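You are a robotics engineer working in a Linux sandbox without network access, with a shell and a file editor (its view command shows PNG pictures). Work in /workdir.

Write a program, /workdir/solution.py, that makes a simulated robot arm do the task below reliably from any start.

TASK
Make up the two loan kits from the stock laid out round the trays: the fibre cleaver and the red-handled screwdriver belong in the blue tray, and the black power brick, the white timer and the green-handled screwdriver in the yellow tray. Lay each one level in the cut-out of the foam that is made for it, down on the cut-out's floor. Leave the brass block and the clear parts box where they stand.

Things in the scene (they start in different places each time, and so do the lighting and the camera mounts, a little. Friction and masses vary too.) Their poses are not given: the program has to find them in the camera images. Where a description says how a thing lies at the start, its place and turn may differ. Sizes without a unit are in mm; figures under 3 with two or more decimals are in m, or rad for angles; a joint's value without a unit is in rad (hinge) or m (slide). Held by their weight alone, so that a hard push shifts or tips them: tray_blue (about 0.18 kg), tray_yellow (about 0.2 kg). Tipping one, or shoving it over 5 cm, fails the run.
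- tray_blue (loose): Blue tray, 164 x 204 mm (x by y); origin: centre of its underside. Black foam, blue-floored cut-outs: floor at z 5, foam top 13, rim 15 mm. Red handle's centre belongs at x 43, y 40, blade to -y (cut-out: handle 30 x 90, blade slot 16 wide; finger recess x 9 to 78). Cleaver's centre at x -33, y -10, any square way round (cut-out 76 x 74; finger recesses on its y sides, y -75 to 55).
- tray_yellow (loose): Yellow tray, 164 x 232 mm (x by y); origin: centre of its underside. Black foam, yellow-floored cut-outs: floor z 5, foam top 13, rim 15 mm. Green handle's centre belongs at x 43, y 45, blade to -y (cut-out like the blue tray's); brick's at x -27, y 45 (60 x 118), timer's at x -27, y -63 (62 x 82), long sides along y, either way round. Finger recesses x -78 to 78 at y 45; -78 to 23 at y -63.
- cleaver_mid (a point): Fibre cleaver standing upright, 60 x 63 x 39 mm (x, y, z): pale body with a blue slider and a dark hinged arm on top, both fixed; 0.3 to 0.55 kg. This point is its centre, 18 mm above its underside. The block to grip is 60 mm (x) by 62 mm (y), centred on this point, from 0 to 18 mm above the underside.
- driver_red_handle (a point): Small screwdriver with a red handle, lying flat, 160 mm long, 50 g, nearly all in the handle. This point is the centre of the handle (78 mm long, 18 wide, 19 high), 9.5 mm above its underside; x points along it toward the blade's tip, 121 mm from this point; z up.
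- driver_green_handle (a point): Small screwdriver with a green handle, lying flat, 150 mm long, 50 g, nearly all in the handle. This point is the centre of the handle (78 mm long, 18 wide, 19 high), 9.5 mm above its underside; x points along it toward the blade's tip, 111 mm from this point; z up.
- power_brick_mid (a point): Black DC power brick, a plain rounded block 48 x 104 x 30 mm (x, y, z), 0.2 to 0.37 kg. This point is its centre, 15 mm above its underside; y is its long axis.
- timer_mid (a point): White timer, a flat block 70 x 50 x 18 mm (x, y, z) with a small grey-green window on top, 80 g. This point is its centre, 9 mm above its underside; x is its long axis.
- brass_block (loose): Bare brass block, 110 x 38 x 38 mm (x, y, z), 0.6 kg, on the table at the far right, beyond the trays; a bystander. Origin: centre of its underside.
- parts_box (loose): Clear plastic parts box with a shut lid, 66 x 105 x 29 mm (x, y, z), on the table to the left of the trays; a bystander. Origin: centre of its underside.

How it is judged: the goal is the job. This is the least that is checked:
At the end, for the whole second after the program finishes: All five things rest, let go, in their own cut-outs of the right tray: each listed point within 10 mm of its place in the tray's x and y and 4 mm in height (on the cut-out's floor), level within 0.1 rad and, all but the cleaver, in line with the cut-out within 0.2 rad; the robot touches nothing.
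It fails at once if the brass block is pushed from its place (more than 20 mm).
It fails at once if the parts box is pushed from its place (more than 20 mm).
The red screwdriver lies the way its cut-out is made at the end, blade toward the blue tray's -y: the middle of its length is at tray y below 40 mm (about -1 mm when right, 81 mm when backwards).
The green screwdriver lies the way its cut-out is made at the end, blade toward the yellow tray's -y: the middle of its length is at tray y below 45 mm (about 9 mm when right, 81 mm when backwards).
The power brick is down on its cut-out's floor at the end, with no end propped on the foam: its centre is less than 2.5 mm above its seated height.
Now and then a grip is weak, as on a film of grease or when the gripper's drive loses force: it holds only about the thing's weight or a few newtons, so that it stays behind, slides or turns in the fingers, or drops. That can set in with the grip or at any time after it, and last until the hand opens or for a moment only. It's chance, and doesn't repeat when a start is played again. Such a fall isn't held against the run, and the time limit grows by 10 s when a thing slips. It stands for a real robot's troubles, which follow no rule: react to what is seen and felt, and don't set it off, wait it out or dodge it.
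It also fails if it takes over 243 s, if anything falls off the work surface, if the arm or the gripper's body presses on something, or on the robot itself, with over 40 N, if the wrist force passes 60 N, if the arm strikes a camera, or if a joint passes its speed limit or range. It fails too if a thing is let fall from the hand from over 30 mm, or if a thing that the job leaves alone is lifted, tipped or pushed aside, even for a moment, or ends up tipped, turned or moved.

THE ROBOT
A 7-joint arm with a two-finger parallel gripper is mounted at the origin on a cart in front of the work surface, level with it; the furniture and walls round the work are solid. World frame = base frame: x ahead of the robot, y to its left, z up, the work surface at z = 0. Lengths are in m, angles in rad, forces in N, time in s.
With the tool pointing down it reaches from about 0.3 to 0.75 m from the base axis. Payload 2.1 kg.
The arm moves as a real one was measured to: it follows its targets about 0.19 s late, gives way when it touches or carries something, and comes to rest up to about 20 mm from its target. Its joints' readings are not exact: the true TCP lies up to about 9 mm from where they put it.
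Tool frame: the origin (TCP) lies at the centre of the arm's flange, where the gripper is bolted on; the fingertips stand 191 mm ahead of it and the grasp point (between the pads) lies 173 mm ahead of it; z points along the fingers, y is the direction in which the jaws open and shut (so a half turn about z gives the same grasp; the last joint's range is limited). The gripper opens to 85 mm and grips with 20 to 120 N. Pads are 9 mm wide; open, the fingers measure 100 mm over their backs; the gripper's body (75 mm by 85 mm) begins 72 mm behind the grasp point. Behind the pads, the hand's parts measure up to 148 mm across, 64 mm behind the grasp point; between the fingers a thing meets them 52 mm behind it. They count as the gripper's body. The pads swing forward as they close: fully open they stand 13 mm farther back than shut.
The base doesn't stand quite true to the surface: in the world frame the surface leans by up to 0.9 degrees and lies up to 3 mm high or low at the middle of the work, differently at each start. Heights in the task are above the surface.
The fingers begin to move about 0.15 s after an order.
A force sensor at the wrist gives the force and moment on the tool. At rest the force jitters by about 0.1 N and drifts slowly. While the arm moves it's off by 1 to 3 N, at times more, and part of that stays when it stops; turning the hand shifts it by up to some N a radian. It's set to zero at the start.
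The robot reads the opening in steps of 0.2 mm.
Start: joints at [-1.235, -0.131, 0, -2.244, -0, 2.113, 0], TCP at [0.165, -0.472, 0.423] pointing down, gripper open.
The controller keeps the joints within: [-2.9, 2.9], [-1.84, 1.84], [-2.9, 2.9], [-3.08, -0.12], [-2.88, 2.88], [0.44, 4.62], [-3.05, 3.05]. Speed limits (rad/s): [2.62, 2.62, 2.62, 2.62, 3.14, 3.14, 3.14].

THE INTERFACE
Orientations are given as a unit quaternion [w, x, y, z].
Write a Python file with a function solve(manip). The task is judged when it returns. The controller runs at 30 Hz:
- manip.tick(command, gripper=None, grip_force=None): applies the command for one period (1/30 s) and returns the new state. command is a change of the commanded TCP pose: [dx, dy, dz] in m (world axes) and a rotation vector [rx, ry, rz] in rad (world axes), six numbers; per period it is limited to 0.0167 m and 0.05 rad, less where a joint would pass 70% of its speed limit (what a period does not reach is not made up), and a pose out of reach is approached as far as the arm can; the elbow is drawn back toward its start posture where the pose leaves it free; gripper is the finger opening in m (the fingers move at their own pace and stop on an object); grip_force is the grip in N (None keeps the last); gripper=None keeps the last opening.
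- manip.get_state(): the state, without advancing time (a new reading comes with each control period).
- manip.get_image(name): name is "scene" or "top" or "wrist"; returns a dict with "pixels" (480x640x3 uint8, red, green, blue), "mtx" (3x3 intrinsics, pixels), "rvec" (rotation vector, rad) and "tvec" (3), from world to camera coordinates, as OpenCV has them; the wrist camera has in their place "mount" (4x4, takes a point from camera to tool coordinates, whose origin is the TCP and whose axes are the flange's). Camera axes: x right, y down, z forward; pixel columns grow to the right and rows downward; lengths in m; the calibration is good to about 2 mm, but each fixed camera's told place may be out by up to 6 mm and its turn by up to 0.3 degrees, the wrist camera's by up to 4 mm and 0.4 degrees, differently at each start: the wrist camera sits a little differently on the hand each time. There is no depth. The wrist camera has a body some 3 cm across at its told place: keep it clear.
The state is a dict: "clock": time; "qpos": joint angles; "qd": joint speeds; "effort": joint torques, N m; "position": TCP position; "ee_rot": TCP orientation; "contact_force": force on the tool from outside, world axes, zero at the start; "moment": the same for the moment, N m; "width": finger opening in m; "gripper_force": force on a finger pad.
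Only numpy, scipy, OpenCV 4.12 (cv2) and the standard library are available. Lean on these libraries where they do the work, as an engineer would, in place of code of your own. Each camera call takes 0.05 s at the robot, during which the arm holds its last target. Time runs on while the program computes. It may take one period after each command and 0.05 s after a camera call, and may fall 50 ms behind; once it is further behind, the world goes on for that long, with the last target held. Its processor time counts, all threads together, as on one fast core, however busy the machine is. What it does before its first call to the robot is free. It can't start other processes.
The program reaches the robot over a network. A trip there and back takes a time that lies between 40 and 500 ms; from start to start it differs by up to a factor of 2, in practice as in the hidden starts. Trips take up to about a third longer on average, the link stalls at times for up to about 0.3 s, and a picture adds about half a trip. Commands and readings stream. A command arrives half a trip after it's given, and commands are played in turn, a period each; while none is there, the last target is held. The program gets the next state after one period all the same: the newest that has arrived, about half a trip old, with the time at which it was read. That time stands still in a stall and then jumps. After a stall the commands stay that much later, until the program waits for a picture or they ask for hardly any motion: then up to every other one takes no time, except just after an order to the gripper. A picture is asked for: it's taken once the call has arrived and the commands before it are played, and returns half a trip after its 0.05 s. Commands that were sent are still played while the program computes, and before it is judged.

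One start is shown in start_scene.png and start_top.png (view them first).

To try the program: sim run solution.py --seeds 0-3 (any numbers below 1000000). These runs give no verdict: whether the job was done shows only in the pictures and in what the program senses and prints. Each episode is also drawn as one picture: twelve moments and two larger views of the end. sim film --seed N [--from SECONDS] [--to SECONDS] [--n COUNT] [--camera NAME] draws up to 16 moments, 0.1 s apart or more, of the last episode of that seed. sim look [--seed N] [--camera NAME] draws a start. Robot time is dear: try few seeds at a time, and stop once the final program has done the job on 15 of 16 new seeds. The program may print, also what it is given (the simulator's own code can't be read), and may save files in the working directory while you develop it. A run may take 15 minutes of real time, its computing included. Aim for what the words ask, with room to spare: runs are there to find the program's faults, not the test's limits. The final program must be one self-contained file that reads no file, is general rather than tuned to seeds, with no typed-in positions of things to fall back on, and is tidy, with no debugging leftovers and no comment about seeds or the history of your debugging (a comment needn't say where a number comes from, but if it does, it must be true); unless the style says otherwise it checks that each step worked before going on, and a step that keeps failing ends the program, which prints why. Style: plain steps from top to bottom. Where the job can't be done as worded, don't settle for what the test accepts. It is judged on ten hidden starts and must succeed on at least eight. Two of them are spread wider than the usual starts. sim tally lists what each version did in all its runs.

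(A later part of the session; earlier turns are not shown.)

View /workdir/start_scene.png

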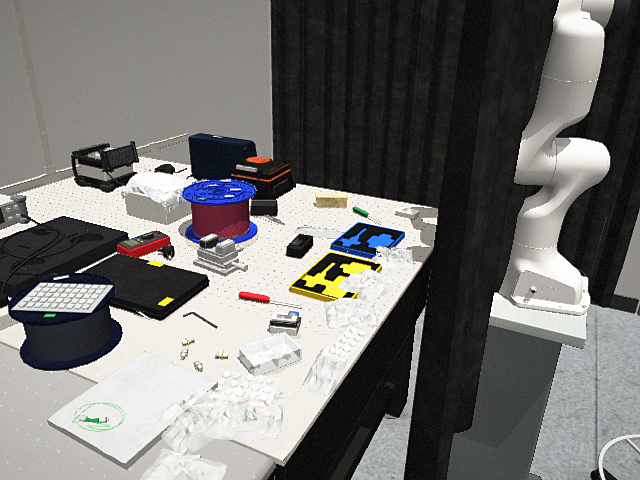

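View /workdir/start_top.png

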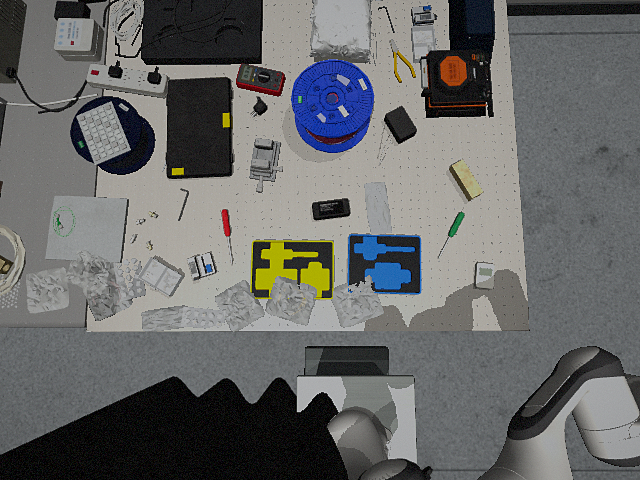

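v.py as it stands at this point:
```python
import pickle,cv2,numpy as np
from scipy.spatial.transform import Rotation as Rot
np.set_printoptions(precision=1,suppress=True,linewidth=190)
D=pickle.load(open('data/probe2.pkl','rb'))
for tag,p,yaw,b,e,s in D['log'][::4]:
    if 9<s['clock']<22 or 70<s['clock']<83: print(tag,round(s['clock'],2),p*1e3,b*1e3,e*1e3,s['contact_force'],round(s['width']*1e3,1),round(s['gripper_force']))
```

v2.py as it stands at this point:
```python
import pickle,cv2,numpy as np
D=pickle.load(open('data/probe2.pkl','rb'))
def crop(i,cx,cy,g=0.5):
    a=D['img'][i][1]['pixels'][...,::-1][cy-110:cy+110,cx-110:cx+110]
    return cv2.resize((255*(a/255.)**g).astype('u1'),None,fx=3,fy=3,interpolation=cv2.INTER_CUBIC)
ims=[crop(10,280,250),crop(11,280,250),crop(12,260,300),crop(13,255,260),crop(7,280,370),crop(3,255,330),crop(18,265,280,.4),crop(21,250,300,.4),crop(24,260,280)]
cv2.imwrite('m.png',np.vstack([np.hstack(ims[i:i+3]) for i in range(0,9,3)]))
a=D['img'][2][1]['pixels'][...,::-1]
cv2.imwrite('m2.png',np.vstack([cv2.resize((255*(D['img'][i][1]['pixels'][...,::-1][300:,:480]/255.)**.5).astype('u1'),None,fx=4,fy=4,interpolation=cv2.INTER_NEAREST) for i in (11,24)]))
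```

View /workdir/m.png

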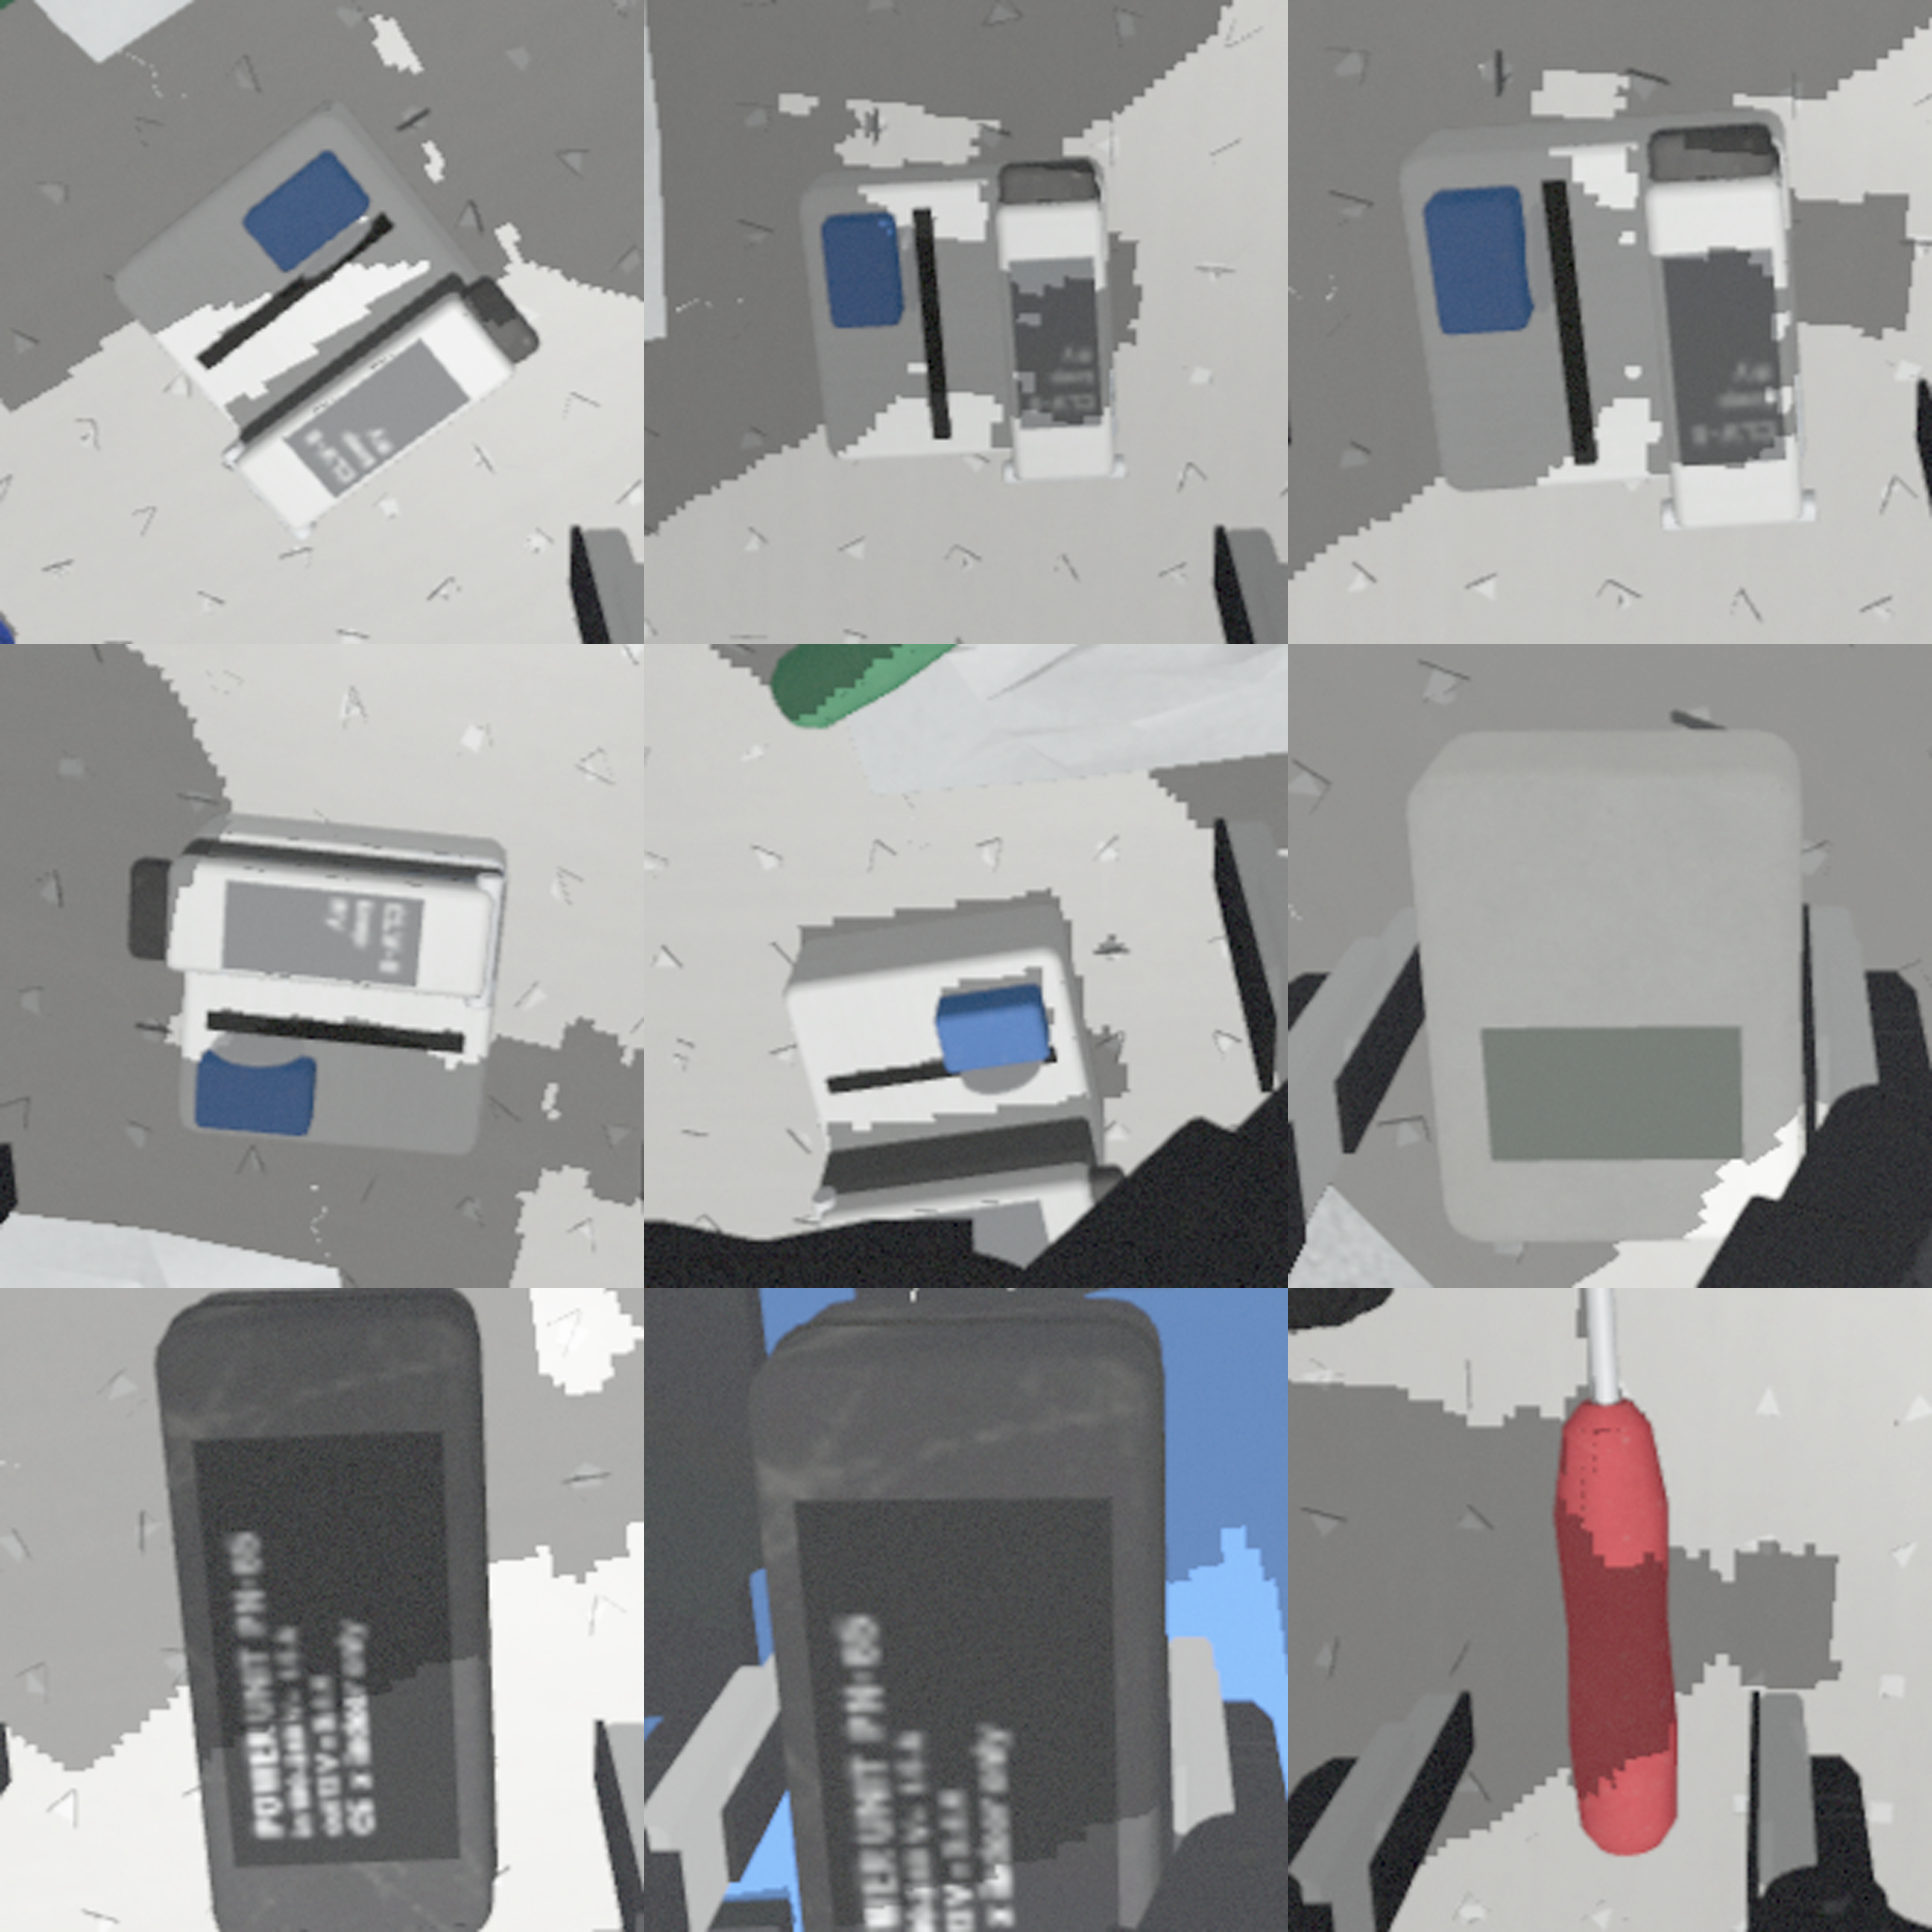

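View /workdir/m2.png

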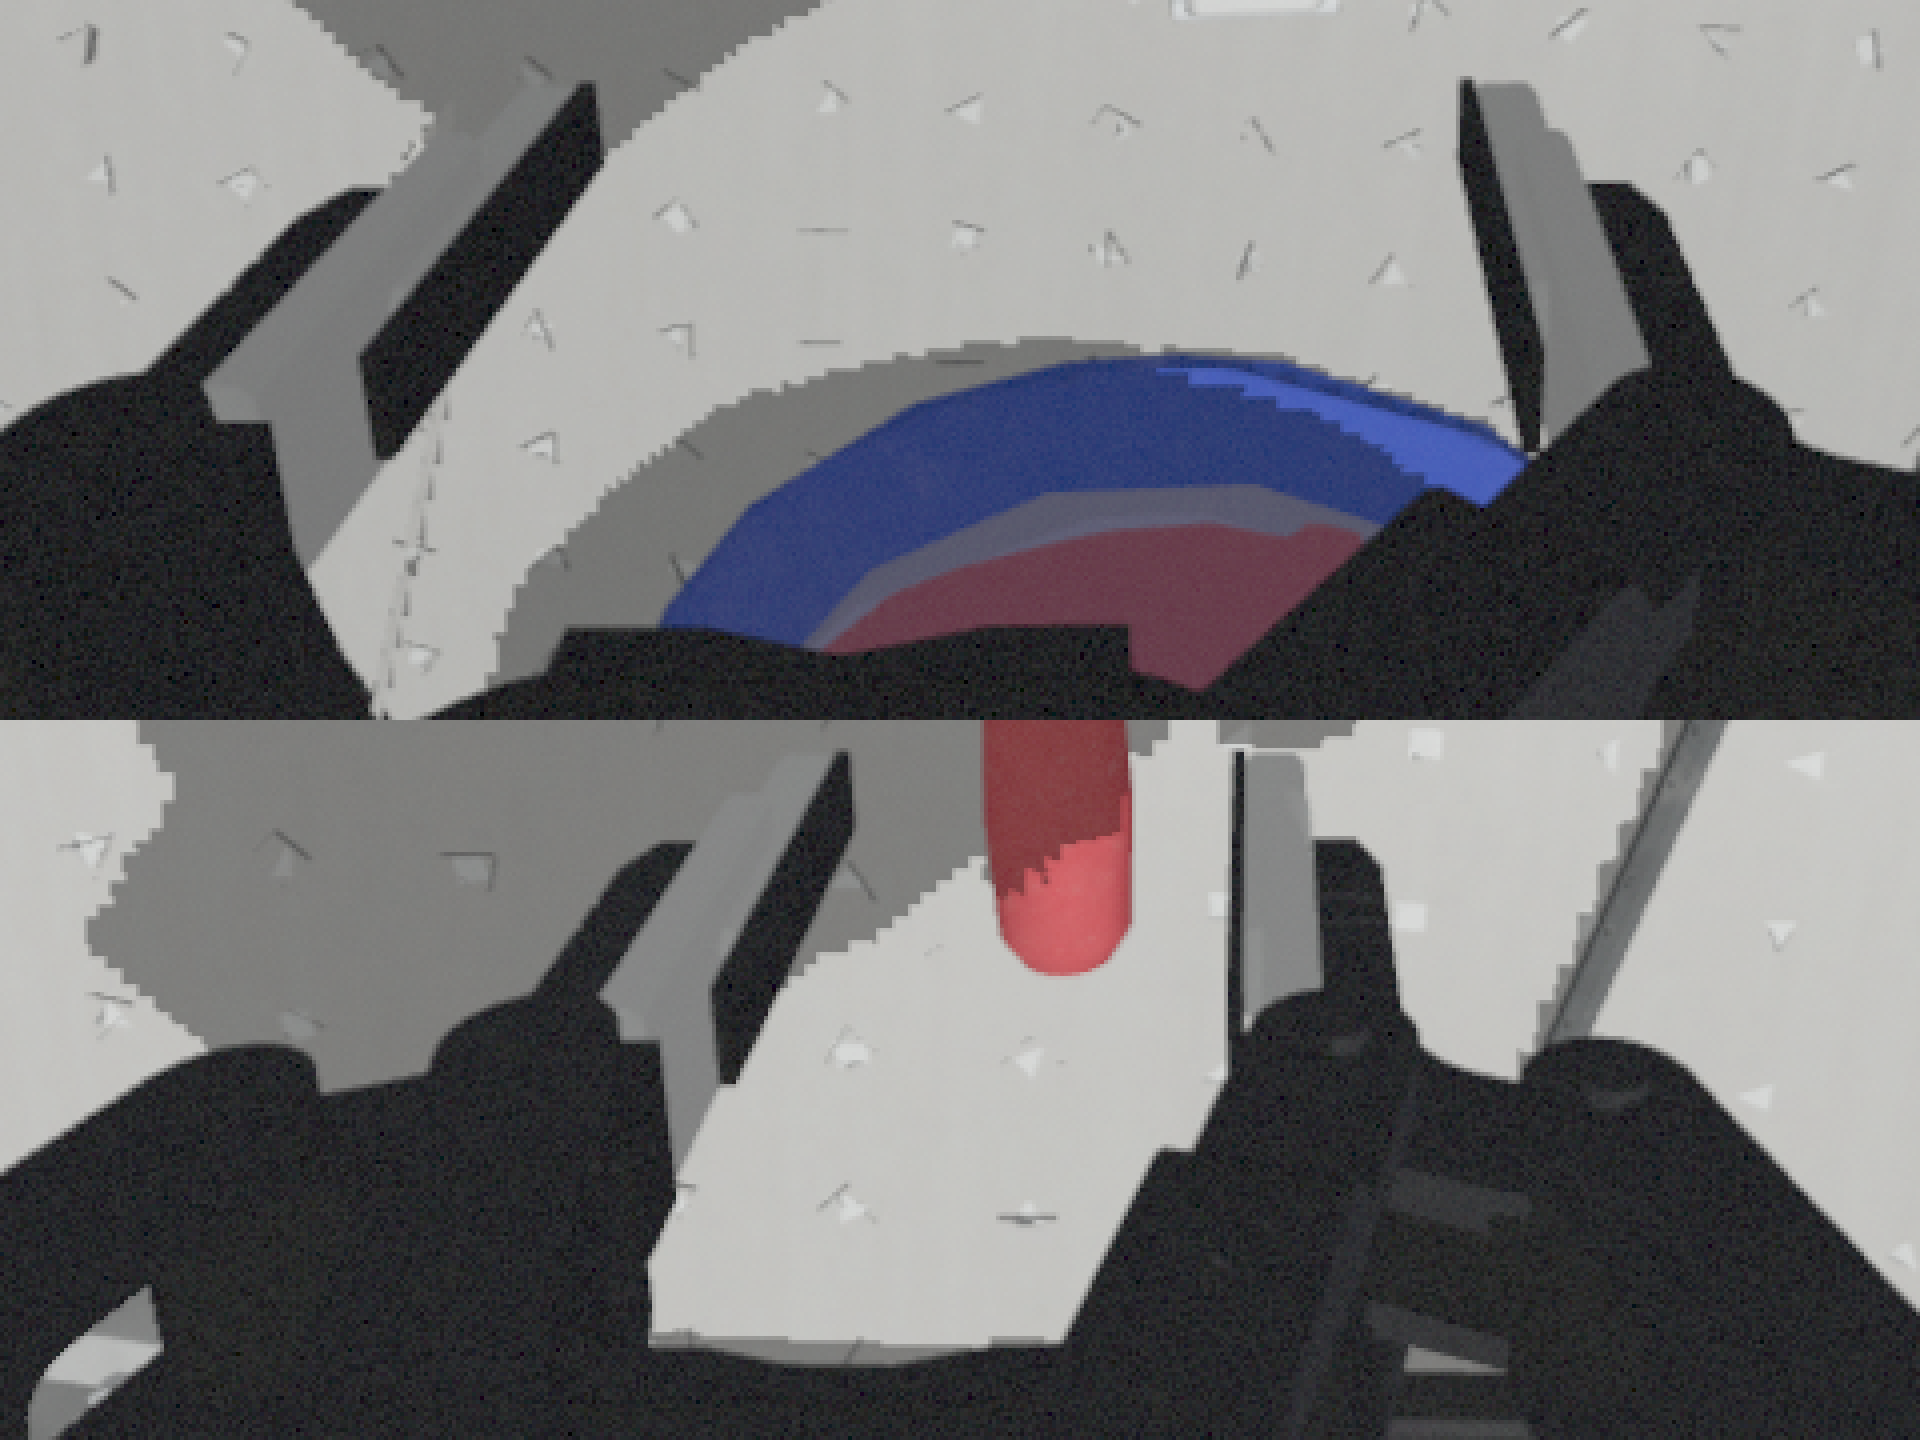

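```bash
cd /workdir; cat > kin.py <<'E'
import numpy as np
from scipy.spatial.transform import Rotation as Rot
DH=[(0,.333,0),(0,0,-np.pi/2),(0,.316,np.pi/2),(.0825,0,np.pi/2),(-.0825,.384,-np.pi/2),(0,0,np.pi/2),(.088,.107,np.pi/2)]
def fk(q):
    T=np.eye(4);Z=[];O=[]
    for (a,d,al),t in zip(DH,q):
        ca,sa,c,s=np.cos(al),np.sin(al),np.cos(t),np.sin(t)
        T=T@np.array([[c,-s,0,a],[s*ca,c*ca,-sa,-d*sa],[s*sa,c*sa,ca,d*ca],[0,0,0,1]]);Z.append(T[:3,2]);O.append(T[:3,3])
    Z=np.array(Z);O=np.array(O)
    return T,np.vstack([np.cross(Z,T[:3,3]-O).T,Z.T])
E
cat > v.py <<'E'
import pickle,cv2,numpy as np
from kin import *
np.set_printoptions(precision=1,suppress=True,linewidth=190)
D=pickle.load(open('data/probe2.pkl','rb'))
L=D['log'];s=L[300][-1];T,J=fk(s['qpos']);print((T[:3,3]-s['position'])*1e3,Rot.from_matrix(T[:3,:3]).as_quat()*1e3,s['ee_rot']*1e3)
def down(y): return Rot.from_euler('z',y)*Rot.from_euler('x',np.pi)
cp=None;off=np.zeros(3);prev=None
for i,(tag,p,yaw,b,e,s) in enumerate(L):
    R=Rot.from_rotvec(b[3:])*down(yaw);c=p+b[:3]-R.apply([0,0,.191])
    if cp is not None:
        d=c-cp;n=np.linalg.norm(d)
        if n>.0167: off-=d*(1-.0167/n)
    cp=c
    if tag=='snap' or (tag=='touch' and i%12==0):
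        T,J=fk(s['qpos']);dx=np.r_[c+off-T[:3,3],(R*Rot.from_matrix(T[:3,:3]).inv()).as_rotvec()]
        dq=np.linalg.solve(np.delete(J,2,1),dx)
        dirn=(s['qpos']-L[max(0,i-45)][-1]['qpos'])*1e3
        print(tag,round(s['clock'],1),'qt-q (1,2,4,5,6,7)',dq*1e3,'moved',dirn, s['contact_force'][2].round(1))
E
python3 v.py
```

```text
[-0.  0.  0.] [ 954.6 -297.8    1.5    1.3] [   1.3  954.6 -297.8    1.5]
snap 4.1 qt-q (1,2,4,5,6,7) [  0.8   9.1  29.1   7.8 -27.2 -22.1] moved [ 102.6  274.6  -38.6  284.1  -57.3   -0.  -856.4] -0.2
snap 7.1 qt-q (1,2,4,5,6,7) [  1.3   4.4  23.    6.  -24.8  20.1] moved [ 142.6    0.1 -163.     4.    97.2    0.   860. ] -0.1
snap 11.0 qt-q (1,2,4,5,6,7) [ -1.  -11.4   1.8  26.6  -4.3   3.4] moved [-5.9 -0.  10.2 11.5 -0.   3.7 27.8] -0.1
touch 11.0 qt-q (1,2,4,5,6,7) [-1.  -7.6  1.  27.2 -0.3  2.5] moved [-5.9 -0.1 10.1 11.4 -0.   2.8 26.1] -0.0
touch 11.4 qt-q (1,2,4,5,6,7) [-1.6  7.2 -2.2 29.1 16.2 -1.1] moved [-6.  -0.1  8.3  9.   0.   0.3 16.2] -0.1
touch 11.9 qt-q (1,2,4,5,6,7) [-1.8 21.8 -5.5 29.4 32.7 -3.7] moved [-8.1  0.2  9.   5.  -0.  -0.1  7.8] 0.3
touch 12.2 qt-q (1,2,4,5,6,7) [-1.6 24.4 -7.4 29.1 39.4 -6.3] moved [-10.4  13.3  10.    1.3  -0.   10.1   1.3] 0.3
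touch 12.6 qt-q (1,2,4,5,6,7) [-1.5 24.2 -7.6 28.8 41.  -8.8] moved [-6.2 29.8  6.3 -0.7 -0.  26.  -0. ] 0.2
touch 13.0 qt-q (1,2,4,5,6,7) [ -1.4  26.4  -5.8  28.5  42.  -11.3] moved [-7.4 45.   7.4 -2.2  0.  42.2 -0. ] 0.2
touch 13.4 qt-q (1,2,4,5,6,7) [ -1.5  28.3  -2.8  28.2  41.3 -13.9] moved [-5.9 60.2  6.3 -3.   0.  59.3  0. ] 0.1
touch 13.8 qt-q (1,2,4,5,6,7) [ -1.6  29.2   1.3  28.1  38.  -16.7] moved [-4.1 60.7  4.8 -2.9 -0.  62.9 -0. ] 0.1
touch 14.2 qt-q (1,2,4,5,6,7) [ -1.6  35.5   6.8  28.   37.1 -19.3] moved [-3.  58.3  3.8 -1.7 -0.  62.4 -0. ] 1.2
snap 18.4 qt-q (1,2,4,5,6,7) [  3.1  18.1   2.9  18.6  12.3 -11.1] moved [-16.7 -12.9  13.3  -1.7  -4.9   0.2   0.2] 6.6
snap 20.6 qt-q (1,2,4,5,6,7) [  2.1 -18.1  -5.3  15.6 -30.2  -8.2] moved [  0.  -53.1   0.6   0.1  -0.  -38.7  -0. ] -0.9
snap 26.1 qt-q (1,2,4,5,6,7) [ -0.4 -17.4 -16.4  11.3  16.2 -24.3] moved [  85.7 -705.6   85.5 -801.8   15.4   60.8 -424.5] 0.1
snap 29.9 qt-q (1,2,4,5,6,7) [ -0.1   1.   -7.2  -5.3  29.6 -16.9] moved [   55.6    59.6   -55.8   -19.3     0.     70.1 -1074.7] -0.1
snap 33.1 qt-q (1,2,4,5,6,7) [  3.   11.2  32.2 -19.2 -30.   29.1] moved [ 287.8  586.6   82.   775.2  -39.3 -159.2  394.6] -0.1
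snap 36.0 qt-q (1,2,4,5,6,7) [ -0.2  12.   31.7   1.  -31.6  19.8] moved [ 117.4    0.  -130.1    0.5   78.8   -0.   871.6] -0.2
snap 39.9 qt-q (1,2,4,5,6,7) [ -0.8 -14.1   9.3 -12.  -39.1  22.6] moved [ -8.1  -1.3   9.1  42.1 -33.2 -51.6  32.4] 0.1
touch 40.0 qt-q (1,2,4,5,6,7) [ -0.7 -10.9   7.5 -11.4 -33.5  22.1] moved [ -7.   -1.3   7.9  40.9 -33.1 -51.9  31.2] -0.0
touch 40.4 qt-q (1,2,4,5,6,7) [ -0.5   2.    0.1  -8.6 -12.   20. ] moved [ -6.1  -1.3   6.5  30.  -26.5 -52.   21.6] 0.1
touch 40.8 qt-q (1,2,4,5,6,7) [-0.2 14.8 -6.9 -7.5  9.5 19.2] moved [ -8.9  -1.3   9.   18.8 -17.4 -49.8  11.1] 0.3
touch 41.2 qt-q (1,2,4,5,6,7) [ 0.2 20.1 -9.6 -6.8 32.6 18.9] moved [-10.9   7.6  11.3   4.8 -10.1 -32.1   4.1] 0.2
touch 41.6 qt-q (1,2,4,5,6,7) [  0.6  21.1 -12.2  -6.   54.9  18.7] moved [-7.6 23.7  8.5 -5.  -2.6  6.3  0.4] 0.1
touch 42.0 qt-q (1,2,4,5,6,7) [ 0.5 23.  -9.3 -5.2 57.3 18.3] moved [-8.2 39.4  9.6 -9.4 -2.9 32.5  0.7] -0.0
touch 42.4 qt-q (1,2,4,5,6,7) [ 0.4 25.1 -5.1 -4.1 51.5 17.6] moved [ -6.4  55.7   8.2 -11.5  -2.3  61.9   0.8] 0.3
touch 42.8 qt-q (1,2,4,5,6,7) [ 0.1 32.  -1.  -2.  49.4 15.3] moved [-5.  56.5  7.  -9.7 -3.1 82.7  2.5] 4.0
snap 46.7 qt-q (1,2,4,5,6,7) [  0.5   5.2  19.6  -7.4 -27.8 -15.8] moved [  62.3 -157.4  109.8   12.6  -77.3 -148.8 -314.2] -0.4
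snap 49.6 qt-q (1,2,4,5,6,7) [  0.9   5.3  19.5   6.1 -27.4  17.9] moved [ 120.7   -0.  -138.     0.    77.2   -0.1  879.3] -0.1
snap 53.6 qt-q (1,2,4,5,6,7) [-0.7  9.7 14.9  7.6  5.3 13.6] moved [-26.   10.3  29.2   0.    0.    7.5   3.5] 0.2
snap 57.0 qt-q (1,2,4,5,6,7) [ -1.1 -13.7   9.3  -0.2 -34.2  16.1] moved [ 68.6 -45.8 -76.   10.6  49.2 -54.3 945.8] 0.3
snap 60.3 qt-q (1,2,4,5,6,7) [ -0.8 -22.4 -20.2  -4.8  13.8 -18.1] moved [  -5.2 -428.   119.8 -492.9  -20.4   64.9 -806.5] 0.2
snap 63.9 qt-q (1,2,4,5,6,7) [ -0.8 -28.  -24.1  -4.4  20.1 -17.4] moved [  35.2  -15.5  -26.8  -73.6   -0.    53.2 -933.5] 0.1
snap 66.8 qt-q (1,2,4,5,6,7) [  0.2   8.   27.8  -1.4 -28.  -18.3] moved [ 246.3  408.5   99.4  514.   -71.4  -74.8 -509.5] -0.2
snap 69.8 qt-q (1,2,4,5,6,7) [  1.6   5.9  24.9   1.8 -27.3  22.7] moved [ 135.5    0.  -143.8    2.3   74.2    0.   897.2] -0.4
snap 73.6 qt-q (1,2,4,5,6,7) [ -0.2 -17.9  -0.6   4.8 -21.2  14.8] moved [-5.2 -3.1  9.9 10.8 -0.   0.   7.4] -0.0
touch 73.7 qt-q (1,2,4,5,6,7) [ -0.3 -14.   -1.5   4.7 -17.6  14.6] moved [-5.3 -3.1  9.9 10.7 -0.   0.   7.1] 0.0
touch 74.1 qt-q (1,2,4,5,6,7) [-0.5  1.6 -4.9  4.3 -3.  13.6] moved [-5.2 -3.1  6.8  6.2 -0.   0.   3.5] -0.3
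touch 74.4 qt-q (1,2,4,5,6,7) [-0.4 17.3 -8.5  3.5 11.7 12.9] moved [-6.1 -3.2  5.4  2.3  0.  -0.1  1.1] -0.1
touch 74.9 qt-q (1,2,4,5,6,7) [-0.3 27.3 -4.5  2.3 28.5 12.5] moved [-6.5  4.6  4.9 -5.1 -0.   0.  -0. ] -0.2
touch 75.3 qt-q (1,2,4,5,6,7) [ 0.1 34.1 -4.5  1.8 50.  11.7] moved [-2.6 19.8  2.3 -5.2 -0.   0.1 -0. ] 0.0
touch 75.7 qt-q (1,2,4,5,6,7) [ 0.2 34.9 -3.3  1.5 60.3 10.7] moved [-2.9 39.3  2.6 -5.2 -0.  15.6  0. ] -0.1
touch 76.1 qt-q (1,2,4,5,6,7) [ 0.2 37.8 -1.   1.7 63.9  9.5] moved [-1.6 56.5  1.8 -1.6  0.  37.3 -0. ] 0.5
touch 76.5 qt-q (1,2,4,5,6,7) [-0.  38.2  3.   2.2 57.   8.1] moved [-1.2 69.4  1.7 -0.   0.  65.8  0. ] -0.4
snap 80.9 qt-q (1,2,4,5,6,7) [ 2.7 17.   0.9 -0.2 14.1 10.9] moved [ -7.7 -11.1   5.    1.5  -4.9   5.4   1.3] 7.0
snap 83.0 qt-q (1,2,4,5,6,7) [  0.2 -24.5  -4.4  -7.1 -28.2  15.5] moved [  0.  -54.3   1.9  -0.   -0.  -48.1  -0. ] -3.1
snap 85.8 qt-q (1,2,4,5,6,7) [ -3.  -34.1 -21.3  11.8  15.8 -23.4] moved [-273.9 -332.9  -63.3 -529.3   -0.1  159.  -321.7] -2.9
snap 91.6 qt-q (1,2,4,5,6,7) [ -0.2  13.   36.7   4.9 -39.   20.4] moved [  97.4  154.8  -51.   525.1   11.7 -341.5  427.9] -0.2
snap 94.7 qt-q (1,2,4,5,6,7) [ -3.1  14.4  37.4  -0.8 -37.6  17.5] moved [ 70.7   2.1 -90.3  -0.1  74.5  -3.7 879.1] -0.2
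snap 98.6 qt-q (1,2,4,5,6,7) [ -1.4 -14.5   6.4   0.2 -39.5  15.8] moved [-26.1  -7.8  31.4  37.8 -23.9 -52.5  17.1] 0.2
```

```bash
cd /workdir; cat > v2.py <<'E'
import pickle,cv2,numpy as np
from scipy.spatial.transform import Rotation as Rot
D=pickle.load(open('data/probe2.pkl','rb'))
def rect(i,x,y,z,yaw,h,r,g=.6):
    n,im,s=D['img'][i];q=s['ee_rot'];T=np.eye(4);T[:3,:3]=Rot.from_quat([*q[1:],q[0]]).as_matrix();T[:3,3]=s['position'];W=np.linalg.inv(T@im['mount'])
    a=np.arange(h,-h,-r);X,Y=np.meshgrid(a,a,indexing='ij');c,s_=np.cos(yaw),np.sin(yaw)
    P=np.stack([x+c*X-s_*Y,y+s_*X+c*Y,X*0+z],-1)@W[:3,:3].T+W[:3,3];uv=(P@im['mtx'].T);uv=(uv[...,:2]/uv[...,2:]).astype('f4')
    o=cv2.remap((255*(im['pixels'][...,::-1]/255.)**g).astype('u1'),uv[...,0],uv[...,1],cv2.INTER_CUBIC)
    for v in np.arange(-.2,.2,.01):
        k=int(round((h-v)/r))
        if 0<=k<len(o):
            al=.5 if abs(v)<1e-6 else .15
            o[k]=o[k]*(1-al)+al*np.array([0,0,255]);o[:,k]=o[:,k]*(1-al)+al*np.array([0,0,255])
    return o
if __name__=='__main__':
  ims=[rect(5,.40,-.218,.019,.05,.125,.00025),rect(6,.40,-.218,.019,.05,.125,.00025),rect(14,.457,.095,.021,-.12,.125,.00025),rect(15,.457,.095,.021,-.12,.125,.00025)]
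  cv2.imwrite('m.png',np.vstack([np.hstack(ims[i:i+2]) for i in (0,2)]))
  ims=[rect(i,.677,.031,.008+z,.1,.05,.0002) for z in (.018,.028,.039) for i in (10,11,12,13)]+[rect(2,.532,-.42,.022,-.6,.05,.0002),rect(0,.532,-.42,.022,-.6,.05,.0002),rect(18,.536,.325,.04,1.47,.0625,.00025,.4),rect(24,.606,.412,.0195,.08,.05,.0002)]
  cv2.imwrite('m2.png',np.vstack([np.hstack([a[:500,:500] for a in ims[i:i+4]]) for i in (0,4,8,12)]))
E
python3 v2.py
```

View /workdir/m.png

View /workdir/m2.png

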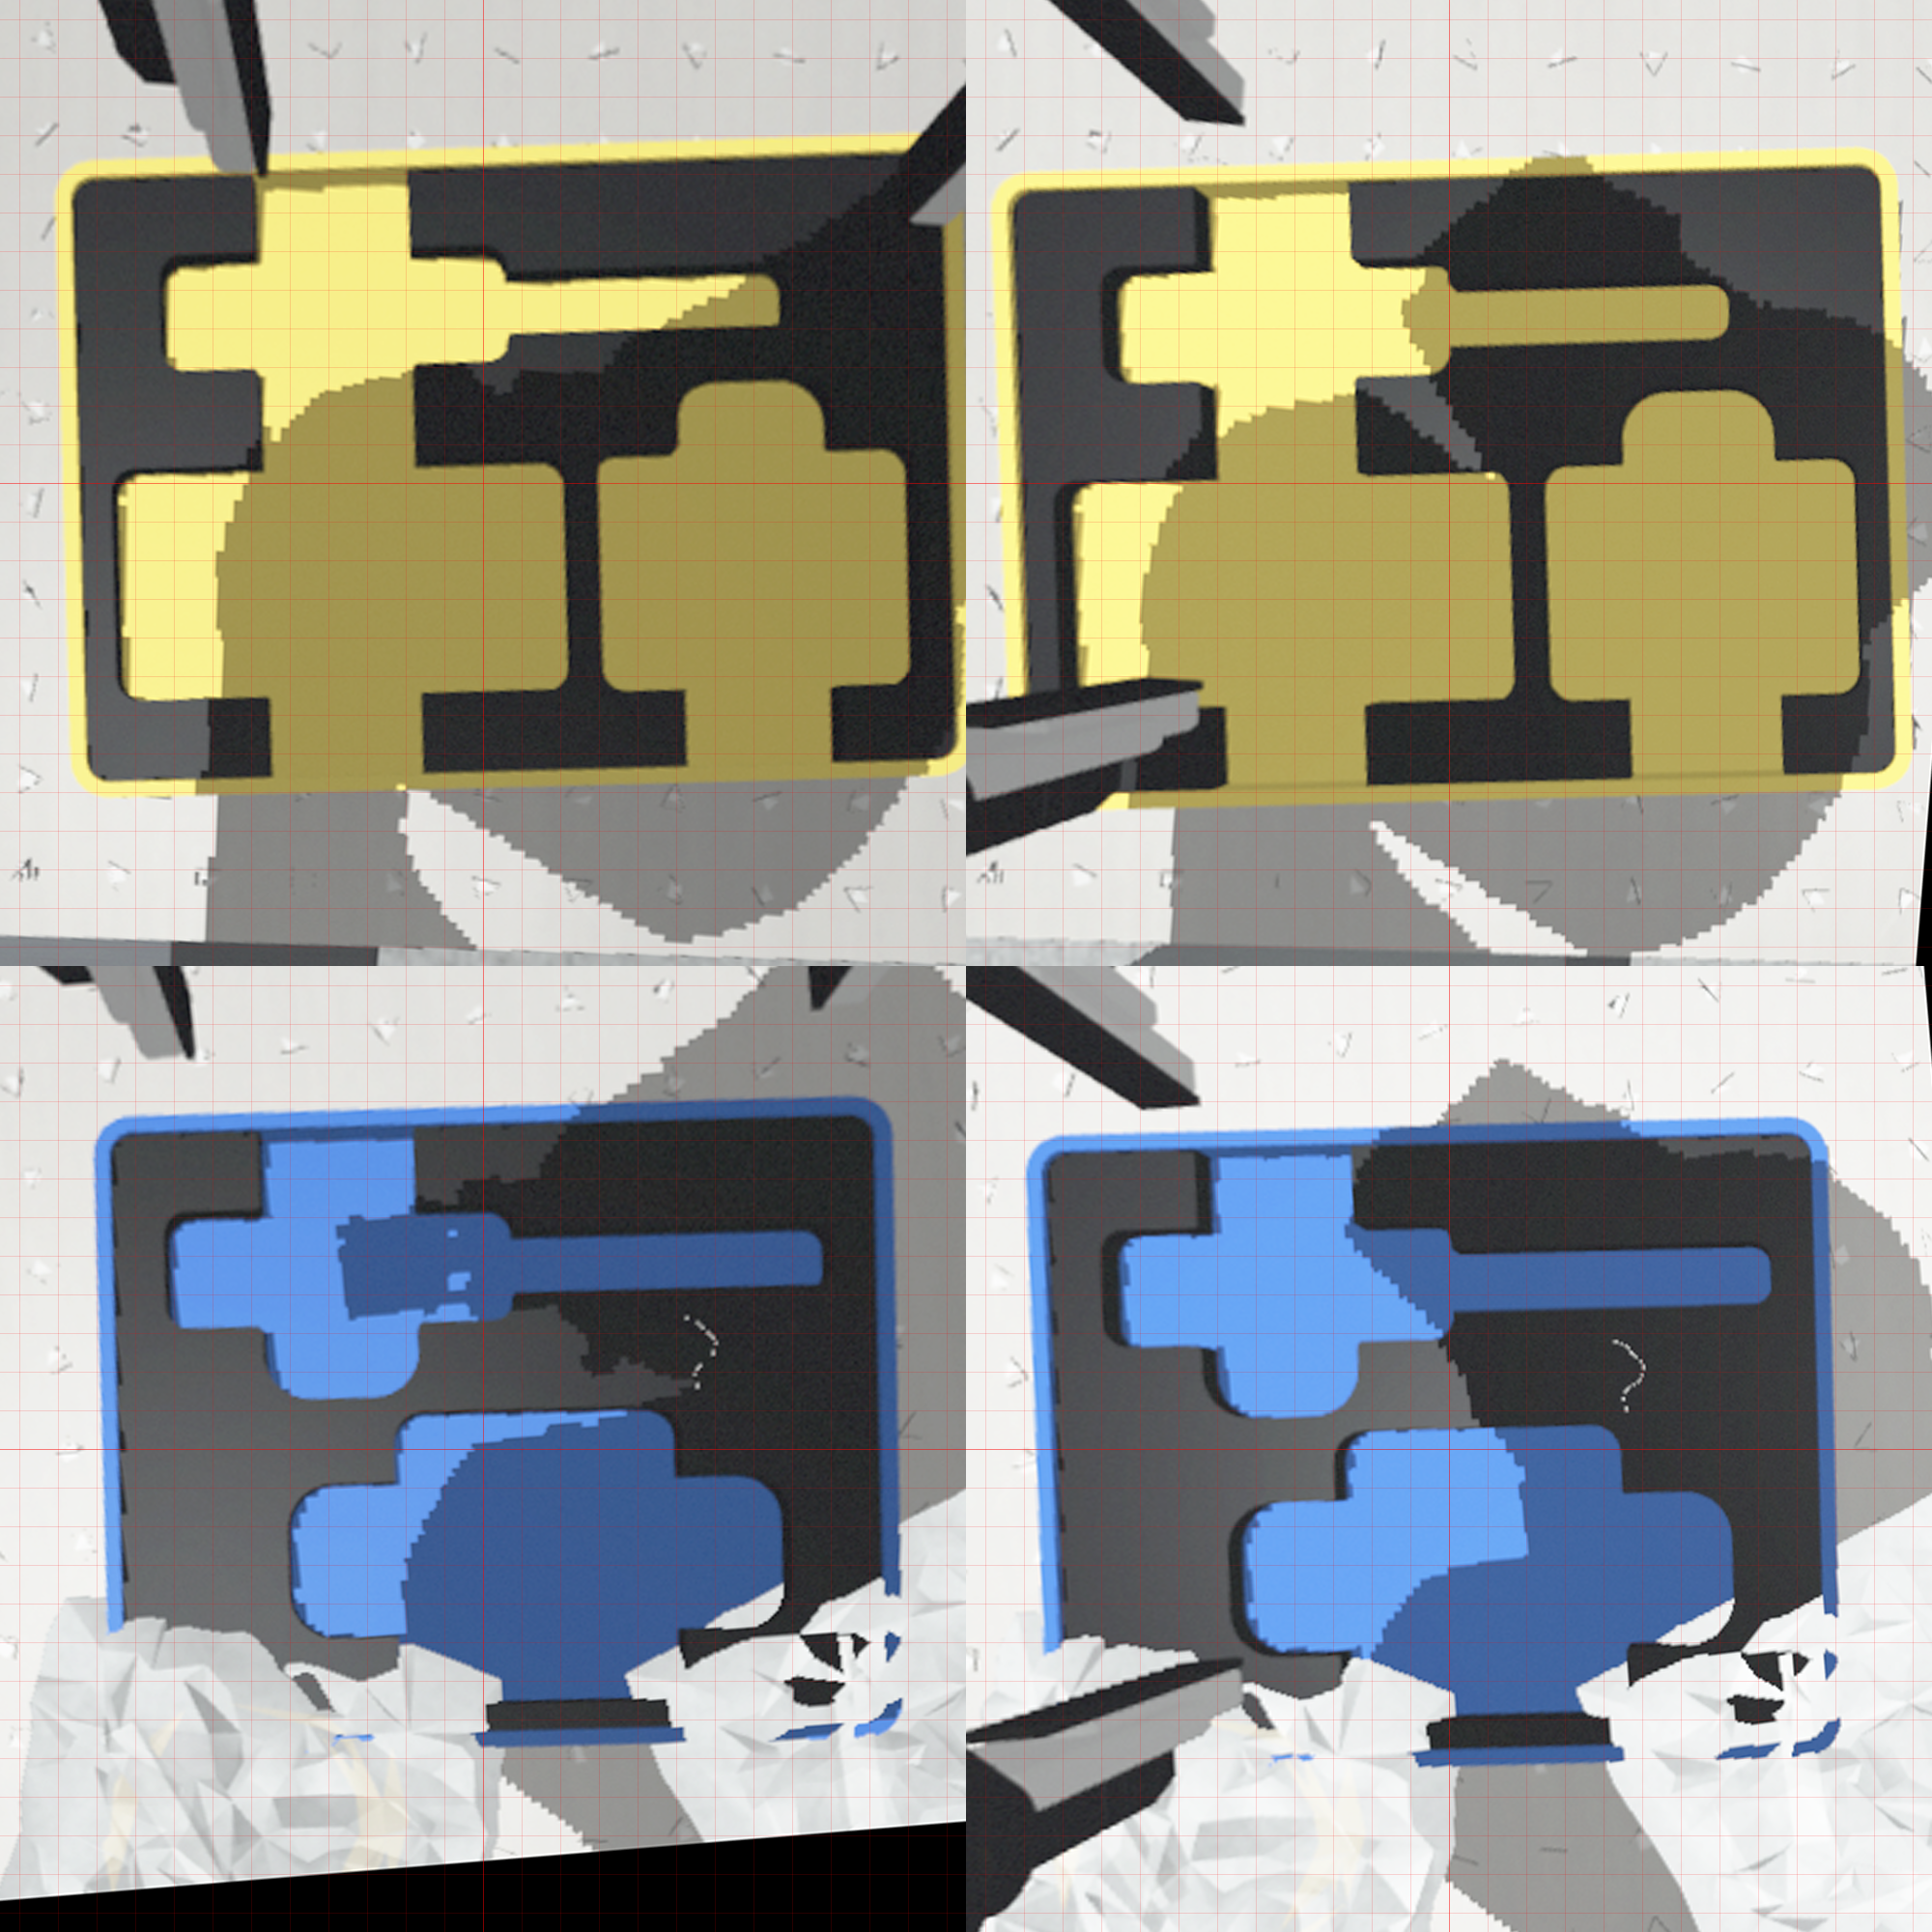

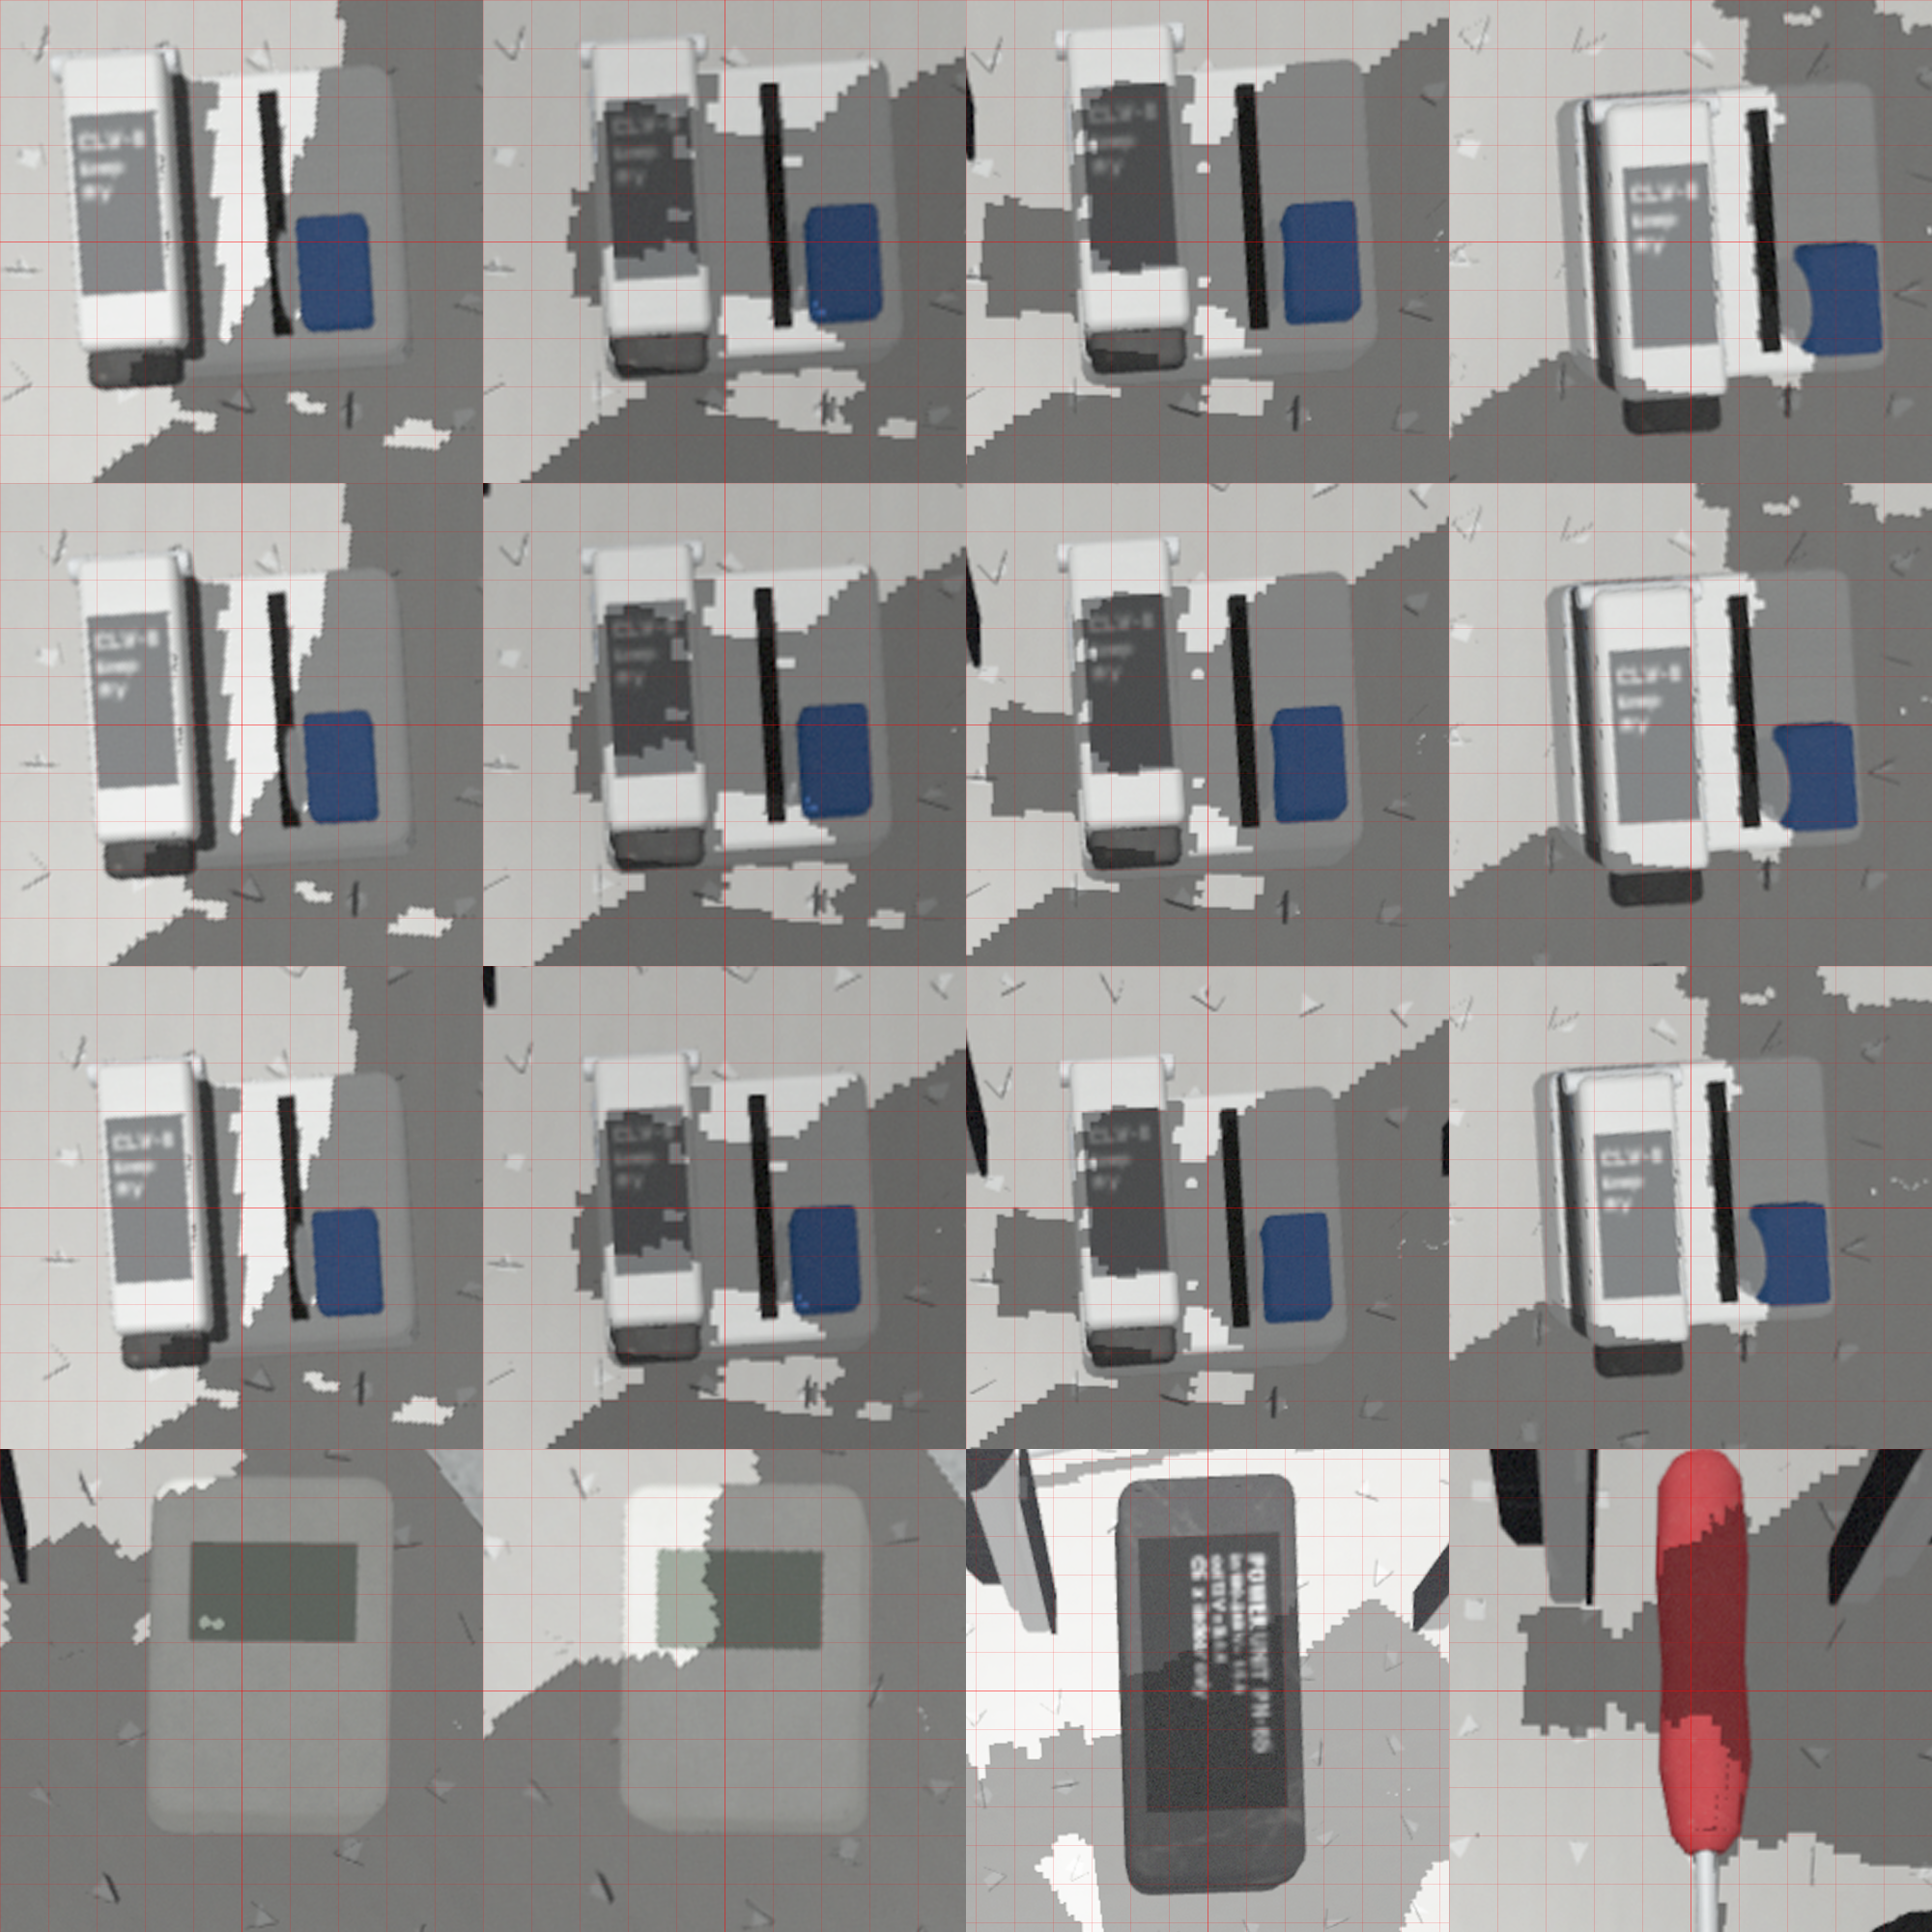

